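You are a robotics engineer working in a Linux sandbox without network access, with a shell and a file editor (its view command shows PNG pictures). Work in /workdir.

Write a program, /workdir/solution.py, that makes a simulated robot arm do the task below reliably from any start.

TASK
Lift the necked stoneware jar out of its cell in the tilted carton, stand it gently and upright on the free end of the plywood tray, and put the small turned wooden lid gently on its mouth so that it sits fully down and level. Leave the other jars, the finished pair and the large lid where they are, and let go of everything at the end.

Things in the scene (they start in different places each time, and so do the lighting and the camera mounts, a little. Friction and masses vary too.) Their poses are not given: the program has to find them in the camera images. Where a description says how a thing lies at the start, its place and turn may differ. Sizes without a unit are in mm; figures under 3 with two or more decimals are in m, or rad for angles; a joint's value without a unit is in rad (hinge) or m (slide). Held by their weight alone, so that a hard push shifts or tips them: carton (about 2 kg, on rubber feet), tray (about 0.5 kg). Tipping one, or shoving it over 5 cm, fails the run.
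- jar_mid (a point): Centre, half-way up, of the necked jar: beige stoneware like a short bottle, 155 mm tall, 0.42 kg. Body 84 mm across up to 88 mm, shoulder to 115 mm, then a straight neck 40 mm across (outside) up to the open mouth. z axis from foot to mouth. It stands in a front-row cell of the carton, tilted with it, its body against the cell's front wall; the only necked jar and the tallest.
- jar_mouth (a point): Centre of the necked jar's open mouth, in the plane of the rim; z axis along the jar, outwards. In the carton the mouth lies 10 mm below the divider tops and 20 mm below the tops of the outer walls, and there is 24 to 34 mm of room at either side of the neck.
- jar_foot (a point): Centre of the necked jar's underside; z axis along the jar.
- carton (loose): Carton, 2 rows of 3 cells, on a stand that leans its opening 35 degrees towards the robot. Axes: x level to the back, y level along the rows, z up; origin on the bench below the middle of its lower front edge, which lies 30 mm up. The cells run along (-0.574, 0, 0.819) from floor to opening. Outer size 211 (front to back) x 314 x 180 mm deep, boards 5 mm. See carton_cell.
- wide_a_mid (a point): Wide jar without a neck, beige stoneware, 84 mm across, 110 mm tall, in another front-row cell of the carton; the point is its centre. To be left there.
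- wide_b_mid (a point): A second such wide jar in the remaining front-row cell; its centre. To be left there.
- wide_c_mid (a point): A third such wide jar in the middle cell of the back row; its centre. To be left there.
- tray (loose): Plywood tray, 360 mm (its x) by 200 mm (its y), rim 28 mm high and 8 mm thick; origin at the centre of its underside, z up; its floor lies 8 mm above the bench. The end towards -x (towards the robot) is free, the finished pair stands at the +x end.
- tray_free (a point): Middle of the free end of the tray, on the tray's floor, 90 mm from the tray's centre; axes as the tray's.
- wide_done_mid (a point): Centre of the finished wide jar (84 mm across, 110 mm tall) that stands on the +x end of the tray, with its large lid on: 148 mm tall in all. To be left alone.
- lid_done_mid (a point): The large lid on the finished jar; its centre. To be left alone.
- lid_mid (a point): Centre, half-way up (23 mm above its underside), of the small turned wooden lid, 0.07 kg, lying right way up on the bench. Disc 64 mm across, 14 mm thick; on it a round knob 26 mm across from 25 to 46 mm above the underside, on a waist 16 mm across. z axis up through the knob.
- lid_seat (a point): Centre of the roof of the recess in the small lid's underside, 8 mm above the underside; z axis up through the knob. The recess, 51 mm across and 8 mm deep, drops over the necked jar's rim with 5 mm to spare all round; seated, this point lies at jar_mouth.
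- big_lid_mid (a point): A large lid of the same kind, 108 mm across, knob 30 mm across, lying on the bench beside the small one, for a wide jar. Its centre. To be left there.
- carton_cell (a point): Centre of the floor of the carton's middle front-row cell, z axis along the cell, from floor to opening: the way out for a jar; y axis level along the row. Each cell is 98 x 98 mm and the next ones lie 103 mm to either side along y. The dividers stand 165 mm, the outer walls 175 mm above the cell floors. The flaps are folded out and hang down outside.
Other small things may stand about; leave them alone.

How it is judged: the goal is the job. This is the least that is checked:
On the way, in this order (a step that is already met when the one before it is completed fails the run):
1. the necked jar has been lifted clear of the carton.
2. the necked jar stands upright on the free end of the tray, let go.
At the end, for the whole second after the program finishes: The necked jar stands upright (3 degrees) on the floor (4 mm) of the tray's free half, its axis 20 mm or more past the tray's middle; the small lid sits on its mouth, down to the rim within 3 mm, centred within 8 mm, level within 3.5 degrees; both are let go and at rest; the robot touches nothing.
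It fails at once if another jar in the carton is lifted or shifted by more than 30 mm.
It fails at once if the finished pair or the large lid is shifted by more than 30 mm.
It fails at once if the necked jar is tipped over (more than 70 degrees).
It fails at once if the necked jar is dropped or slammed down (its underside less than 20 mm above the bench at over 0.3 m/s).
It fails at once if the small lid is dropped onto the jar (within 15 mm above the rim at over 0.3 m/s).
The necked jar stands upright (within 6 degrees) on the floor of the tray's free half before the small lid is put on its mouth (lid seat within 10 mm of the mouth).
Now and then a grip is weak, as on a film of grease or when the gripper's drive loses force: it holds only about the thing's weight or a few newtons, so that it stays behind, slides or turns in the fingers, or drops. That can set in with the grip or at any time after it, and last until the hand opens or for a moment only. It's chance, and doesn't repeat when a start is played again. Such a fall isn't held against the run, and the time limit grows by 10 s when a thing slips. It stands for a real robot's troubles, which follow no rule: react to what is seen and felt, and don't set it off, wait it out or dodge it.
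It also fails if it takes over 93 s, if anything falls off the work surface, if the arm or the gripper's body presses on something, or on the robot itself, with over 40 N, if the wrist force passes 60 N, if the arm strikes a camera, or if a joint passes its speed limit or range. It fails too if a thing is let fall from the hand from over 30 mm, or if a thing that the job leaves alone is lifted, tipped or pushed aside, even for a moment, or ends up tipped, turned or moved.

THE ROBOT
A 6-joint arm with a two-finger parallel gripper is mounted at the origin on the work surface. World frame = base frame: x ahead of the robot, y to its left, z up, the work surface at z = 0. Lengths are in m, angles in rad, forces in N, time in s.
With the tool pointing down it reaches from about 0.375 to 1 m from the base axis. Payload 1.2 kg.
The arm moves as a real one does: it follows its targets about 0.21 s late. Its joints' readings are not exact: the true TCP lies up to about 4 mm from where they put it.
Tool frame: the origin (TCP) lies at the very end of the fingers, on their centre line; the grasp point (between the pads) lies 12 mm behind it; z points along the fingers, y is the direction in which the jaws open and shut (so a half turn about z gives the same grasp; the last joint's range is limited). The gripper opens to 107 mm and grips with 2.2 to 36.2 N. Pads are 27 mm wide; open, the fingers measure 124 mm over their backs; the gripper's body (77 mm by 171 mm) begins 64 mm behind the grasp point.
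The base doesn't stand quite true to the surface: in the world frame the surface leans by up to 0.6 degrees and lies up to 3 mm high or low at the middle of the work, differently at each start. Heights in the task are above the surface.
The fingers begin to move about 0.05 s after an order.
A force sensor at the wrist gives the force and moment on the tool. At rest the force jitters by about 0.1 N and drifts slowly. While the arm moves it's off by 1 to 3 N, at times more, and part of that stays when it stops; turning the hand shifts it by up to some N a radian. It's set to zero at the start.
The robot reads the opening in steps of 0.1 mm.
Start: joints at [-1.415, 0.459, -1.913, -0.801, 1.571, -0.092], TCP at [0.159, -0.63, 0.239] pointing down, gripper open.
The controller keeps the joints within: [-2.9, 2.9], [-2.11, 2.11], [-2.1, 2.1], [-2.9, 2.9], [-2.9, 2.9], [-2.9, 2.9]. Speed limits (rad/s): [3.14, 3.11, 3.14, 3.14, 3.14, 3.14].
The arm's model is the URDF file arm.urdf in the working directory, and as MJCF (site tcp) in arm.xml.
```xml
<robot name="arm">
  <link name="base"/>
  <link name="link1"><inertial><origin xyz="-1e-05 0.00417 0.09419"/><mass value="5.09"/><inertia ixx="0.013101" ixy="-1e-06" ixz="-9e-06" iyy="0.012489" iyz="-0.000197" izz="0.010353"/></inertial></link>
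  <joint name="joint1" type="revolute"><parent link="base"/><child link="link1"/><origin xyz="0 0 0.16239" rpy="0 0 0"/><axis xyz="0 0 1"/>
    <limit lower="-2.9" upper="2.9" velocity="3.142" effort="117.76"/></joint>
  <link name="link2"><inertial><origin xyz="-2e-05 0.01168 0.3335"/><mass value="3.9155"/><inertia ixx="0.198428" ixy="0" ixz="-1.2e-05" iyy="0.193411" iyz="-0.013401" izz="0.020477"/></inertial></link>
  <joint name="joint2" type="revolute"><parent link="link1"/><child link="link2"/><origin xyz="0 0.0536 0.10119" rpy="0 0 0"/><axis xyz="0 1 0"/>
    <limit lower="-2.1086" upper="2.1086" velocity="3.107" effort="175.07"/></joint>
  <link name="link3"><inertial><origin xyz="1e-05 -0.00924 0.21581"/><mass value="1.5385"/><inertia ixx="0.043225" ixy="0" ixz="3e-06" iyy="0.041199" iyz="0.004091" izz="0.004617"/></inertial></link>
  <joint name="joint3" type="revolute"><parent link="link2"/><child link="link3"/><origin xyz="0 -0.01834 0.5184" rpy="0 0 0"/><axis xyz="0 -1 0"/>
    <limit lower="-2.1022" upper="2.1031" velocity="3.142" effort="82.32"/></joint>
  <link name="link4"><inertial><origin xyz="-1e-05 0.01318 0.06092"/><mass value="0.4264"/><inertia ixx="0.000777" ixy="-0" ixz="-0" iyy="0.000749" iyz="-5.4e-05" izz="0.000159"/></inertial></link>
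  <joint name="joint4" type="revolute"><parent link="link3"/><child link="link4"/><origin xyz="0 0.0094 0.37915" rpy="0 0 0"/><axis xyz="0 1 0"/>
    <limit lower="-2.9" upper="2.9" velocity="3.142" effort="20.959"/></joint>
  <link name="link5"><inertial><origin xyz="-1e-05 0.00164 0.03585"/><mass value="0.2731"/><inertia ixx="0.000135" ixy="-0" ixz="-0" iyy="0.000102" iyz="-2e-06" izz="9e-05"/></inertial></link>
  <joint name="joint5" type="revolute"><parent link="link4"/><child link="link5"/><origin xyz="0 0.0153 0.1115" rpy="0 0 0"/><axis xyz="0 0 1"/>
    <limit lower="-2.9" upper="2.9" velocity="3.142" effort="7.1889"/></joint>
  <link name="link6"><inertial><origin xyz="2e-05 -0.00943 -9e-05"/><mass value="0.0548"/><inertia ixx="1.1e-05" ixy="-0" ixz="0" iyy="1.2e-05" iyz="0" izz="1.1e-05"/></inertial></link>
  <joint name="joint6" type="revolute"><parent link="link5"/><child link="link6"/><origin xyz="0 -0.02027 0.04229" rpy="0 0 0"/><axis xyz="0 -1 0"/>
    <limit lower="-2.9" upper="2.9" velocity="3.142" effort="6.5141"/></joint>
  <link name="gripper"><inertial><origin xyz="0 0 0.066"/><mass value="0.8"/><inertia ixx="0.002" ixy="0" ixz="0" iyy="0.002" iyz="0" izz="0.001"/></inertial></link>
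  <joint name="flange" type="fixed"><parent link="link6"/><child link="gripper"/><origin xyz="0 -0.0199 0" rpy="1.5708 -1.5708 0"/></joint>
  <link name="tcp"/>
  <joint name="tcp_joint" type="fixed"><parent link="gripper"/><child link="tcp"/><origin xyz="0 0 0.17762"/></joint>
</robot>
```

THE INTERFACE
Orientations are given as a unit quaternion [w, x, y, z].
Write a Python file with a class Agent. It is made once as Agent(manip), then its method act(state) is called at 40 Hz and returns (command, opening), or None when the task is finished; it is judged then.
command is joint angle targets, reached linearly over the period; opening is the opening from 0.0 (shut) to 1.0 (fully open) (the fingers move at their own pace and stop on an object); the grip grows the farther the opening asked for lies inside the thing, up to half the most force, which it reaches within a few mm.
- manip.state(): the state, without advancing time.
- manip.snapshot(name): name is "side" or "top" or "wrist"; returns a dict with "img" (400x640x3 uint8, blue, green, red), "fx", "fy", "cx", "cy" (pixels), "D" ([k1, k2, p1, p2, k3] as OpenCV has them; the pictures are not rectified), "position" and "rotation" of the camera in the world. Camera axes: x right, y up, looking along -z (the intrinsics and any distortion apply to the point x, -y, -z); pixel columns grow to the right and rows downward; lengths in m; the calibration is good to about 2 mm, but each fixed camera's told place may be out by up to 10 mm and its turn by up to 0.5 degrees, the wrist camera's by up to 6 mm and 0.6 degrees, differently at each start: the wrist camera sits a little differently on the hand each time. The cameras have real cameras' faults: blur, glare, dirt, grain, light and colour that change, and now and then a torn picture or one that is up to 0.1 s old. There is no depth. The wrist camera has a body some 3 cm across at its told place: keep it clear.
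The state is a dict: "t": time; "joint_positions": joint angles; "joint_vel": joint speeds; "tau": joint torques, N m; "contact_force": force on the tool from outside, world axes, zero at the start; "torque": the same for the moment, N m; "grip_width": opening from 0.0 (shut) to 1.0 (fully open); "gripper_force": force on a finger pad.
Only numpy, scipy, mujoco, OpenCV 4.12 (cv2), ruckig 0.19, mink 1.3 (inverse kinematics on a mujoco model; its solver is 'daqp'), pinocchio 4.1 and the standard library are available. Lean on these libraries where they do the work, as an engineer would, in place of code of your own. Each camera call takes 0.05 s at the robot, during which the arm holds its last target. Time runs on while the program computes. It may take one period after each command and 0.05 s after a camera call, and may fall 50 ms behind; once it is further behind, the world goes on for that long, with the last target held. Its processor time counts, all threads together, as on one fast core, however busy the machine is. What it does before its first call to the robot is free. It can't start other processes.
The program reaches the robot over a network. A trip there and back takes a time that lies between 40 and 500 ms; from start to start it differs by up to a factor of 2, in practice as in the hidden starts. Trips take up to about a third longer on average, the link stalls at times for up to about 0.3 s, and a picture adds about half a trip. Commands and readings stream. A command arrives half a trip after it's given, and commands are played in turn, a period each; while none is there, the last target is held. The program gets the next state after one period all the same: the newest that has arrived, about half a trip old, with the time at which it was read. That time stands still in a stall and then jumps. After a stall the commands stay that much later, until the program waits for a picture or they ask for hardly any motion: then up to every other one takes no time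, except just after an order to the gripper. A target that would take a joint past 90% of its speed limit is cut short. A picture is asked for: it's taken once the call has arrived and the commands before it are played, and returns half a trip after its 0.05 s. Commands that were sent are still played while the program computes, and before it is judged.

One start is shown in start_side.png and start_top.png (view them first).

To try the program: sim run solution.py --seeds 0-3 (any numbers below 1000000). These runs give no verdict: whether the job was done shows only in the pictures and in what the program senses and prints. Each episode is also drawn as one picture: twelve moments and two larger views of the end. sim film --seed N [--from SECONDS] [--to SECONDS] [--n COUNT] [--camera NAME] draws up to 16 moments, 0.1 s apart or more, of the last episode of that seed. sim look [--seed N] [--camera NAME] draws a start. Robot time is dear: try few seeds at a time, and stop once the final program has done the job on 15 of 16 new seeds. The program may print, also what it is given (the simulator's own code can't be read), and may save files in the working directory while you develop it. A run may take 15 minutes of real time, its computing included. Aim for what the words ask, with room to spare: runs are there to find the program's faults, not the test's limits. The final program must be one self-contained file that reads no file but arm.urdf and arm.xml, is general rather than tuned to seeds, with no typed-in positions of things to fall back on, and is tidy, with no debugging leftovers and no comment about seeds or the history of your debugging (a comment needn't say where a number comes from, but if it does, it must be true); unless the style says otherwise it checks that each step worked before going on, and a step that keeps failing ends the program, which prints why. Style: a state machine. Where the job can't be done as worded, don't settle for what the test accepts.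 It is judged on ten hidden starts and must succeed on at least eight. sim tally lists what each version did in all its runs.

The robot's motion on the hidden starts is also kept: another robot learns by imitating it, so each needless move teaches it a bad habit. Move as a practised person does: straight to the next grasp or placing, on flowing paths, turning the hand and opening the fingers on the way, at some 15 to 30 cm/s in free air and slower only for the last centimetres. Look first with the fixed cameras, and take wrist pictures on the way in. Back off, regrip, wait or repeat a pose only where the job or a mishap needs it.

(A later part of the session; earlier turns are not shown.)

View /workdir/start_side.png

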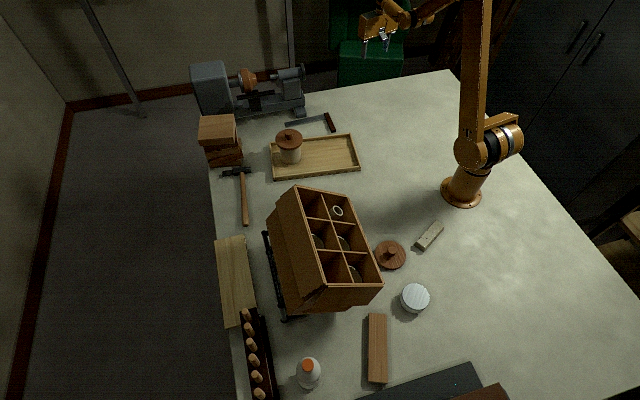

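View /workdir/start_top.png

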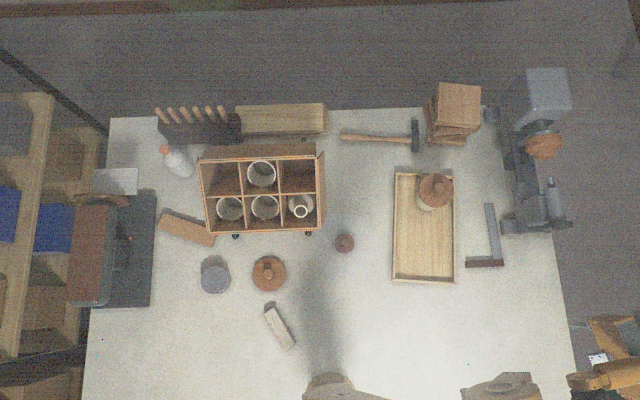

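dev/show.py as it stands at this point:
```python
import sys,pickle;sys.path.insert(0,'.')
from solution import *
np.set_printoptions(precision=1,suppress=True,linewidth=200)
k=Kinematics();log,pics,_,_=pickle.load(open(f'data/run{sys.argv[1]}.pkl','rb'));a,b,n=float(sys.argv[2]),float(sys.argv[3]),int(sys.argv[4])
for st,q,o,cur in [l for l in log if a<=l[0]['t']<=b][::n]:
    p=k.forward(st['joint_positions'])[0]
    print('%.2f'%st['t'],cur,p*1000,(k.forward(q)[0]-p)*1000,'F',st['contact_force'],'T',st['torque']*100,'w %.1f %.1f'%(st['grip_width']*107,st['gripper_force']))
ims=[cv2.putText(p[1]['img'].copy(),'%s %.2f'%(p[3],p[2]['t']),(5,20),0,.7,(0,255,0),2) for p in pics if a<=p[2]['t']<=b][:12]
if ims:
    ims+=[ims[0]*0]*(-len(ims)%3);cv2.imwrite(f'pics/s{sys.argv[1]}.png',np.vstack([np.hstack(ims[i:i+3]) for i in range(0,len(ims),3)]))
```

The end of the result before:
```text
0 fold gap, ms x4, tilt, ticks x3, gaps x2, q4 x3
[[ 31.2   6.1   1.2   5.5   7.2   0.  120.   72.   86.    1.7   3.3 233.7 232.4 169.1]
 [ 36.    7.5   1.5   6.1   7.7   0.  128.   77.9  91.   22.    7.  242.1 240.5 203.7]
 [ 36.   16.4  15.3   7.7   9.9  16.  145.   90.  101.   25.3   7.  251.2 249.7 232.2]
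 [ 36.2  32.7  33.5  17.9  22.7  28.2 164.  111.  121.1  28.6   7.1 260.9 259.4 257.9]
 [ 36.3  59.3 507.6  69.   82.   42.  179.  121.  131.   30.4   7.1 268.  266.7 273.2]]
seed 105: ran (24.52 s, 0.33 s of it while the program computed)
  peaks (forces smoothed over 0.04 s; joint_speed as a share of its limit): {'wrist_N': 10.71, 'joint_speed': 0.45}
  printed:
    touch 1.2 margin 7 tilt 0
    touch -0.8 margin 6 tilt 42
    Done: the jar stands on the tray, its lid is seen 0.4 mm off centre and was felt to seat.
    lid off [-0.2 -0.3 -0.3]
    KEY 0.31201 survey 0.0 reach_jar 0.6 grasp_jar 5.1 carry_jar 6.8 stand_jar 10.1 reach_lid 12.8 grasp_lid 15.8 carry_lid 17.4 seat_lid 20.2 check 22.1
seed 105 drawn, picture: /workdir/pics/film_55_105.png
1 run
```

```bash
cd /workdir; python3 dev/show.py 105 14.6 19 6 | cut -c1-100; awk 'length>120{print FILENAME":"FNR": "length}' solution.py; md5sum solution.py; sim run solution.py --seeds 200-207 | tee dev/f2.txt | grep -v drawn
```

```text
14.61 reach_lid [440.8 -92.7 142.3] [ -1.3  74.  -25.9] F [ 0.8 -2.  -0.3] T [ 7.5 22.5  8.9] w 50.0
14.76 reach_lid [439.6 -53.5 129.1] [  4.1  74.4 -25.9] F [ 0.7 -1.7  0.6] T [ 6.8 26.4  9.6] w 50.0
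14.91 reach_lid [441.9 -14.1 116.1] [  6.   74.6 -26.2] F [-0.4 -3.4  0.1] T [ 6.6 28.7 11.2] w 50.0
15.06 reach_lid [445.9  25.4 103.3] [  5.8  70.1 -25.2] F [-0.5 -3.1  0.4] T [ 4.5 31.3 11.6] w 50.0
15.21 reach_lid [449.8  64.1  90.3] [  4.2  52.9 -19.4] F [-0.3 -2.5  0.6] T [ 7.3 34.8 14.7] w 50.0
15.36 reach_lid [452.7  96.3  79.5] [  2.2  27.9 -11. ] F [-0.2 -2.8  0.7] T [ 6.1 38.3 16.5] w 50.0
15.51 reach_lid [454.1 115.9  72.9] [ 0.7  8.6 -4.6] F [-0.9 -2.8  0.9] T [ 7.4 39.9 19.1] w 50.0 0.
15.93 grasp_lid [455.1 124.1  68.8] [ 1.3  0.3 -2.3] F [-0.7 -3.4  0.5] T [ 3.  39.5 17.4] w 50.0 0.
16.08 grasp_lid [455.  124.2  68.3] [ 8.  -0.6 -9.5] F [-0.6 -3.3  0.9] T [ 2.4 38.7 17.2] w 50.0 0.
16.23 grasp_lid [457.9 124.4  64.9] [ 11.8  -1.3 -13.9] F [-1.3 -3.4  0.7] T [ 3.  40.3 16.1] w 50.0
16.38 grasp_lid [464.1 123.7  57.2] [ 11.5  -0.8 -12.8] F [-0.8 -3.4  0.6] T [ 3.  38.4 15.2] w 50.0
16.53 grasp_lid [470.8 123.3  49.8] [ 10.8  -0.4 -12.1] F [-0.4 -2.7  0.6] T [ 1.8 37.9 17.2] w 50.0
16.68 grasp_lid [476.9 123.   43.3] [ 10.7  -0.2 -12.2] F [-0.9 -2.9  0.2] T [ 2.  42.6 16.3] w 50.0
16.83 grasp_lid [483.1 122.5  36.7] [ 8.3  0.1 -9.7] F [-0.9 -3.1  0.4] T [ 0.4 44.1 15.6] w 50.0 0.
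16.98 grasp_lid [488.4 122.3  30.4] [ 3.3  0.3 -3.8] F [-1.3 -3.   0.7] T [ 1.6 47.7 17.1] w 50.0 0.
17.13 grasp_lid [490.8 122.3  27.2] [ 0.8  0.4 -0.6] F [-1.4 -3.5  0.3] T [ 0.3 49.3 18.6] w 50.0 0.
17.28 grasp_lid [491.6 122.5  26.9] [-0.   0.2 -0.2] F [-1.1 -3.3  0.4] T [ 0.2 48.3 17.2] w 33.8 0.
17.43 carry_lid [491.8 122.6  26.8] [-0.3  0.1  0. ] F [-1.9 -3.8  2.4] T [-2.8 30.  13. ] w 25.5 18
17.58 carry_lid [491.7 122.5  26.8] [-5.1  0.2  5.3] F [-2.2 -4.1  3.3] T [-5.8 20.4  9.2] w 25.5 18
17.73 carry_lid [489.5 122.5  27.1] [-15.1   0.4  18.7] F [-1.2 -3.2 -0.4] T [-0.  58.2 16.9] w 25.5
17.84 carry_lid [484.6 122.5  31.1] [-22.8  -1.8  28.9] F [-0.9 -3.2 -0.7] T [ 0.9 55.4 16.6] w 25.5
18.03 carry_lid [472.9 122.7  46.1] [-18.8 -15.8  24.6] F [-1.3 -3.   0.1] T [ 0.3 49.  16.3] w 25.5
18.18 carry_lid [464.  121.3  55.8] [-17.2 -42.1  26.9] F [-0.9 -2.6 -0.2] T [ 6.1 48.9 19.6] w 25.5
18.33 carry_lid [456.  110.8  66.4] [-18.7 -68.2  32.3] F [-1.  -2.8  0.2] T [ 6.8 45.3 17.5] w 25.5
18.48 carry_lid [448.5  87.4  78.1] [-20.9 -82.4  36.8] F [-0.1 -2.9 -0.4] T [ 7.4 42.  17.2] w 25.5
18.63 carry_lid [440.1  54.2  92.9] [-21.8 -86.6  38.2] F [-0.  -3.  -0.1] T [10.  36.5 14.6] w 25.5
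18.78 carry_lid [430.9  17.4 108.9] [-17.  -87.2  38.4] F [-0.9 -2.7  1. ] T [11.4 32.9 14. ] w 25.5
18.93 carry_lid [422.  -19.9 125. ] [ -4.2 -86.9  38.4] F [-0.2 -3.1 -0.5] T [13.4 29.8 12.5] w 25.5
86c4aaec09d256495439da82b54915b6  solution.py
seed 200: ran (24.19 s, 0.15 s of it while the program computed)
  peaks (forces smoothed over 0.04 s; joint_speed as a share of its limit): {'wrist_N': 10.23, 'joint_speed': 0.38}
  printed:
    Done: the jar stands on the tray, its lid is seen 1.3 mm off centre and was felt to seat.
seed 201: ran (26.17 s, 0.22 s of it while the program computed)
  peaks (forces smoothed over 0.04 s; joint_speed as a share of its limit): {'wrist_N': 12.25, 'joint_speed': 0.35}
  printed:
    Done: the jar stands on the tray, its lid is seen 1.6 mm off centre and was felt to seat.
seed 202: ran (23.6 s, 0.21 s of it while the program computed)
  peaks (forces smoothed over 0.04 s; joint_speed as a share of its limit): {'wrist_N': 12.49, 'joint_speed': 0.47}
  printed:
    Done: the jar stands on the tray, its lid is seen 0.6 mm off centre and was felt to seat.
seed 203: ran (26.23 s, 0.19 s of it while the program computed)
  peaks (forces smoothed over 0.04 s; joint_speed as a share of its limit): {'wrist_N': 9.01, 'joint_speed': 0.4}
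  printed:
    7.8 s: the jar slipped out of the fingers; next: reaching for the jar.
    Done: the jar stands on the tray, its lid is seen 0.6 mm off centre and was felt to seat.
seed 204: ran (24.15 s, 0.13 s of it while the program computed)
  peaks (forces smoothed over 0.04 s; joint_speed as a share of its limit): {'wrist_N': 13.5, 'joint_speed': 0.43}
  printed:
    Done: the jar stands on the tray, its lid is seen 0.9 mm off centre and was felt to seat.
seed 205: ran (24.52 s, 0.2 s of it while the program computed)
  peaks (forces smoothed over 0.04 s; joint_speed as a share of its limit): {'wrist_N': 13.96, 'joint_speed': 0.46}
  printed:
    Done: the jar stands on the tray, its lid is seen 0.5 mm off centre and was felt to seat.
seed 206: ran (23.59 s, 0.14 s of it while the program computed)
  peaks (forces smoothed over 0.04 s; joint_speed as a share of its limit): {'wrist_N': 10.05, 'joint_speed': 0.39}
  printed:
    Done: the jar stands on the tray, its lid is seen 0.4 mm off centre and was felt to seat.
seed 207: ran (23.56 s, 0.17 s of it while the program computed)
  peaks (forces smoothed over 0.04 s; joint_speed as a share of its limit): {'wrist_N': 10.88, 'joint_speed': 0.43}
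  printed:
    Done: the jar stands on the tray, its lid is seen 0.5 mm off centre and was felt to seat.
8 run
```

```bash
cd /workdir; sim run solution.py --seeds 208-215 | tee dev/f3.txt | grep -v drawn; python3 - <<'E'
import cv2,numpy as np,re
fs=re.findall(r'seed (\d+) drawn, picture: (\S+)',open('dev/f2.txt').read()+open('dev/f3.txt').read())
ims=[]
for s,f in fs:
    im=cv2.imread(f);ims.append(cv2.putText(np.hstack([im[675:1025,130:480],im[745:1095,690:1100],np.vstack([im[50:225,80:260],im[500:675,980:1160]])]),s,(5,25),0,.8,(0,255,0),2))
for n,o in (('a',0),('b',8)): cv2.imwrite(f'pics/{n}.png',np.vstack([np.hstack(ims[i:i+2]) for i in range(o,o+8,2)]))
E
sim tally solution.py; md5sum solution.py
```

View /workdir/pics/a.png

View /workdir/pics/b.png

```text
seed 208: ran (22.75 s, 0.17 s of it while the program computed)
  peaks (forces smoothed over 0.04 s; joint_speed as a share of its limit): {'wrist_N': 12.33, 'joint_speed': 0.48}
  printed:
    Done: the jar stands on the tray, its lid is seen 0.7 mm off centre and was felt to seat.
seed 209: ran (24.6 s, 0.18 s of it while the program computed)
  peaks (forces smoothed over 0.04 s; joint_speed as a share of its limit): {'wrist_N': 12.98, 'joint_speed': 0.43}
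  printed:
    Done: the jar stands on the tray, its lid is seen 0.4 mm off centre and was felt to seat.
seed 210: ran (28.74 s, 0.22 s of it while the program computed)
  peaks (forces smoothed over 0.04 s; joint_speed as a share of its limit): {'wrist_N': 14.66, 'joint_speed': 0.4}
  printed:
    19.1 s: the grip was too weak to carry the lid; next: reaching for the lid.
    Done: the jar stands on the tray, its lid is seen 0.8 mm off centre and was felt to seat.
seed 211: ran (26.15 s, 0.15 s of it while the program computed)
  peaks (forces smoothed over 0.04 s; joint_speed as a share of its limit): {'wrist_N': 12.37, 'joint_speed': 0.38}
  printed:
    Done: the jar stands on the tray, its lid is seen 0.5 mm off centre and was felt to seat.
seed 212: ran (24.34 s, 0.15 s of it while the program computed)
  peaks (forces smoothed over 0.04 s; joint_speed as a share of its limit): {'wrist_N': 12.39, 'joint_speed': 0.47}
  printed:
    Done: the jar stands on the tray, its lid is seen 1.5 mm off centre and was felt to seat.
seed 213: ran (24.28 s, 0.17 s of it while the program computed)
  peaks (forces smoothed over 0.04 s; joint_speed as a share of its limit): {'wrist_N': 10.41, 'joint_speed': 0.45}
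  printed:
    Done: the jar stands on the tray, its lid is seen 0.7 mm off centre and was felt to seat.
seed 214: ran (26.08 s, 0.2 s of it while the program computed)
  peaks (forces smoothed over 0.04 s; joint_speed as a share of its limit): {'wrist_N': 15.02, 'joint_speed': 0.36}
  printed:
    Done: the jar stands on the tray, its lid is seen 0.9 mm off centre and was felt to seat.
seed 215: ran (23.0 s, 0.31 s of it while the program computed)
  peaks (forces smoothed over 0.04 s; joint_speed as a share of its limit): {'wrist_N': 9.08, 'joint_speed': 0.39}
  printed:
    Done: the jar stands on the tray, its lid is seen 0.7 mm off centre and was felt to seat.
8 run
versions 1-3: 20 runs
version 4, dev/logged.py: 3 runs, on seeds 0-2; peak wrist force 11 N, highest fall 0 mm, largest shift of a thing to be left alone 0 mm
version 5, dev/logged.py: 4 runs, on seeds 2,6,9,11; peak wrist force 11 N, highest fall 0 mm, largest shift of a thing to be left alone 0 mm
version 6, dev/logged.py: 4 runs, on seeds 1,6,9,11; peak wrist force 12 N, highest fall 0 mm, largest shift of a thing to be left alone 0 mm
version 7, dev/logged.py: 4 runs, on seeds 3-5,7; peak wrist force 62 N, highest fall 118 mm, largest shift of a thing to be left alone 0 mm
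version 8, dev/logged.py: 5 runs, on seeds 5,8,12-13,15; peak wrist force 60 N, highest fall 62 mm, largest shift of a thing to be left alone 2 mm
version 9, dev/logged.py: 3 runs, on seeds 5,10,14; peak wrist force 0 N, highest fall 0 mm, largest shift of a thing to be left alone 0 mm
version 10, dev/logged.py: 3 runs, on seeds 5,10,14; peak wrist force 13 N, highest fall 53 mm, largest shift of a thing to be left alone 0 mm
version 11, dev/logged.py: 1 runs, on seeds 14; peak wrist force 12 N, highest fall 27 mm, largest shift of a thing to be left alone 0 mm
version 12, solution.py: 6 runs, on seeds 100-105; peak wrist force 23 N, highest fall 0 mm, largest shift of a thing to be left alone 1 mm
version 13, dev/logged.py: 1 runs, on seeds 105; peak wrist force 23 N, highest fall 0 mm, largest shift of a thing to be left alone 1 mm
version 14, dev/logged.py: 1 runs, on seeds 105; peak wrist force 11 N, highest fall 0 mm, largest shift of a thing to be left alone 0 mm
version 15, solution.py as it stands: 16 runs, on seeds 200-215; peak wrist force 15 N, highest fall 0 mm, largest shift of a thing to be left alone 0 mm
86c4aaec09d256495439da82b54915b6  solution.py
```

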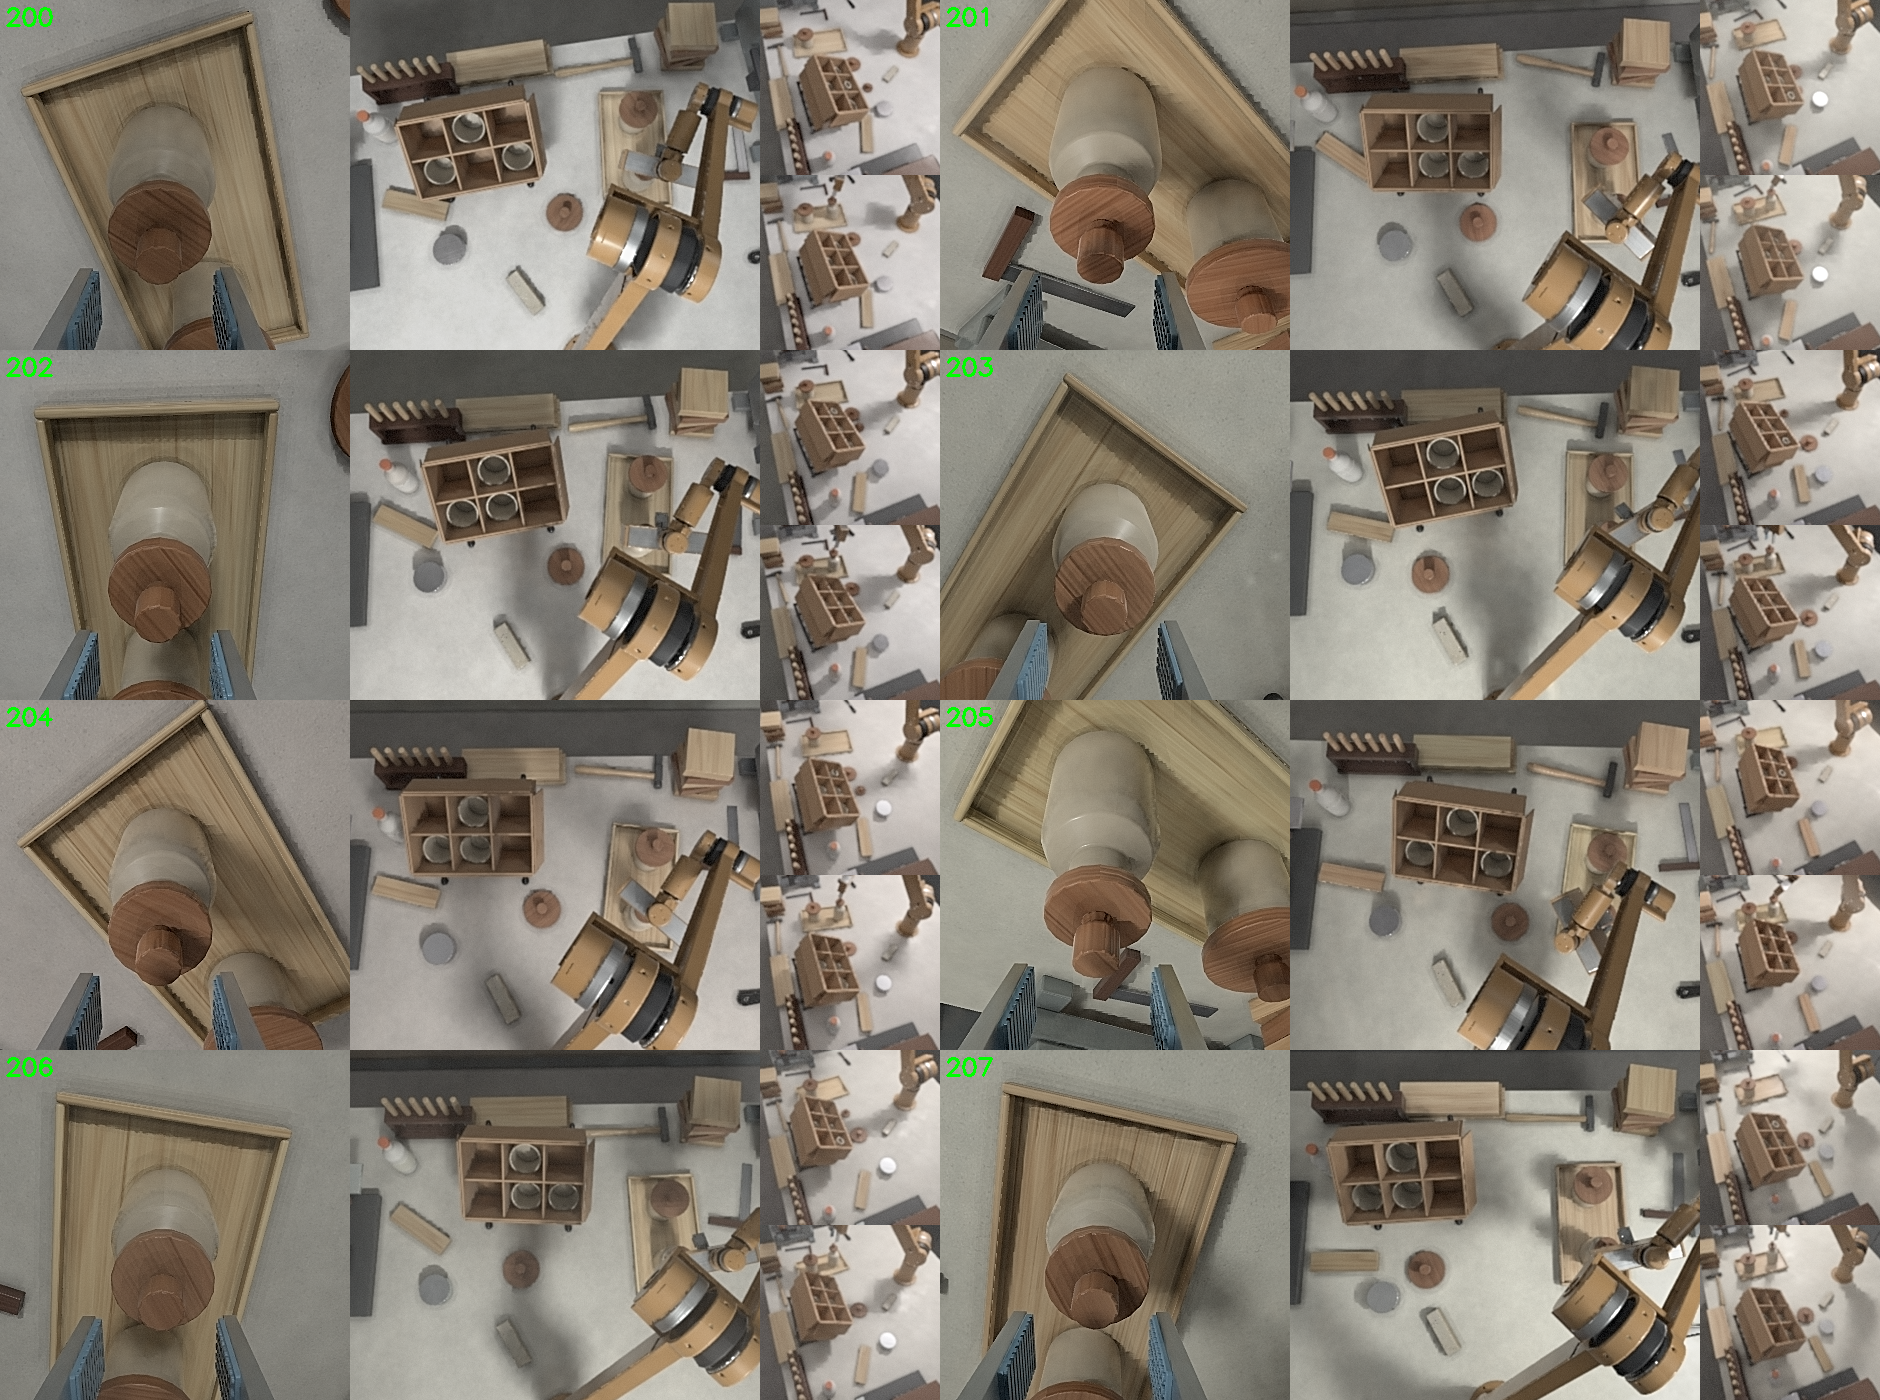

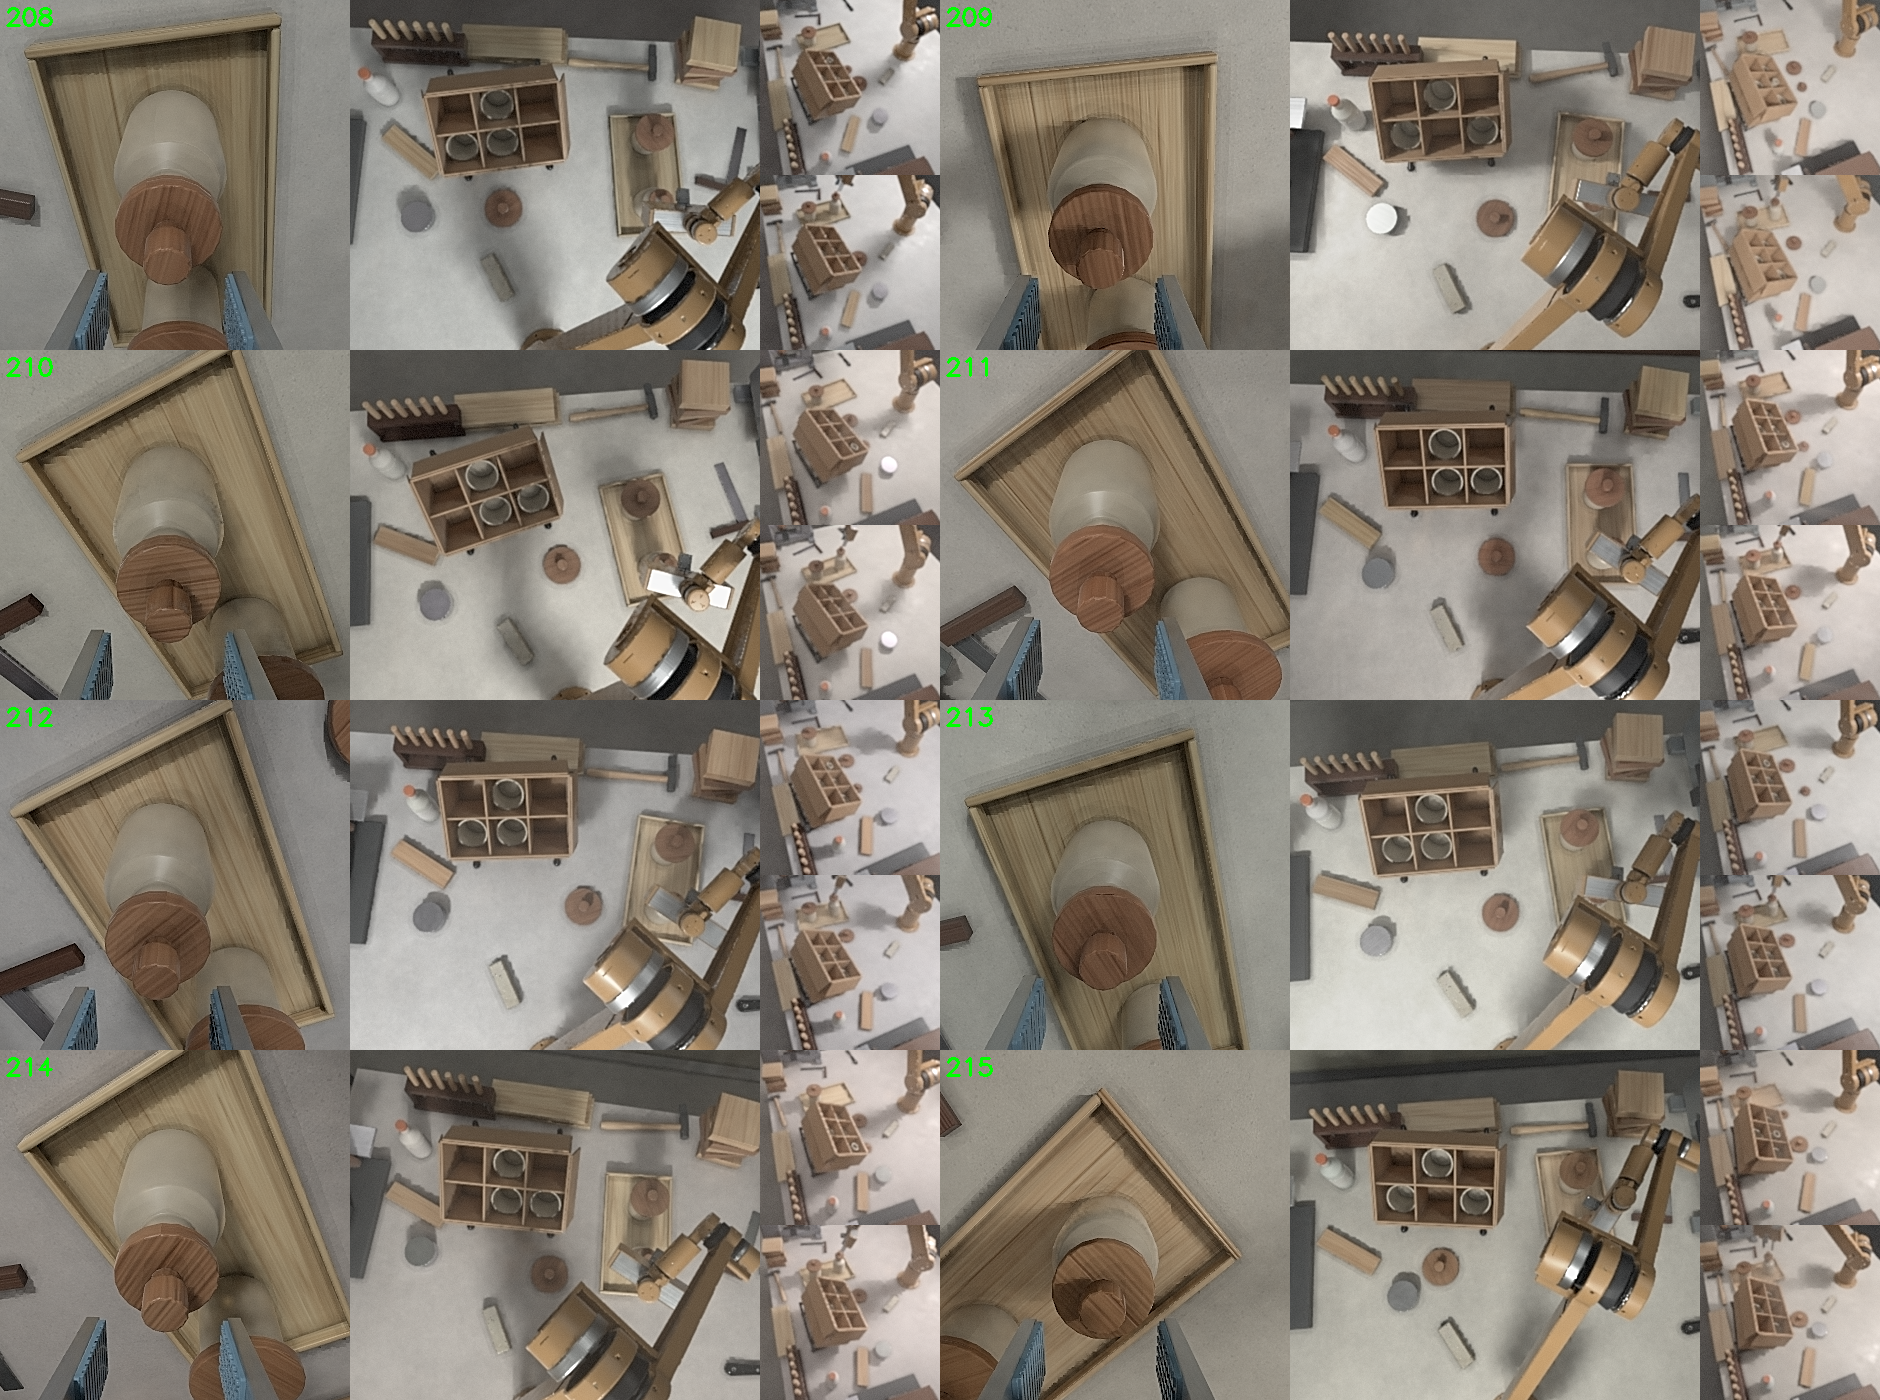

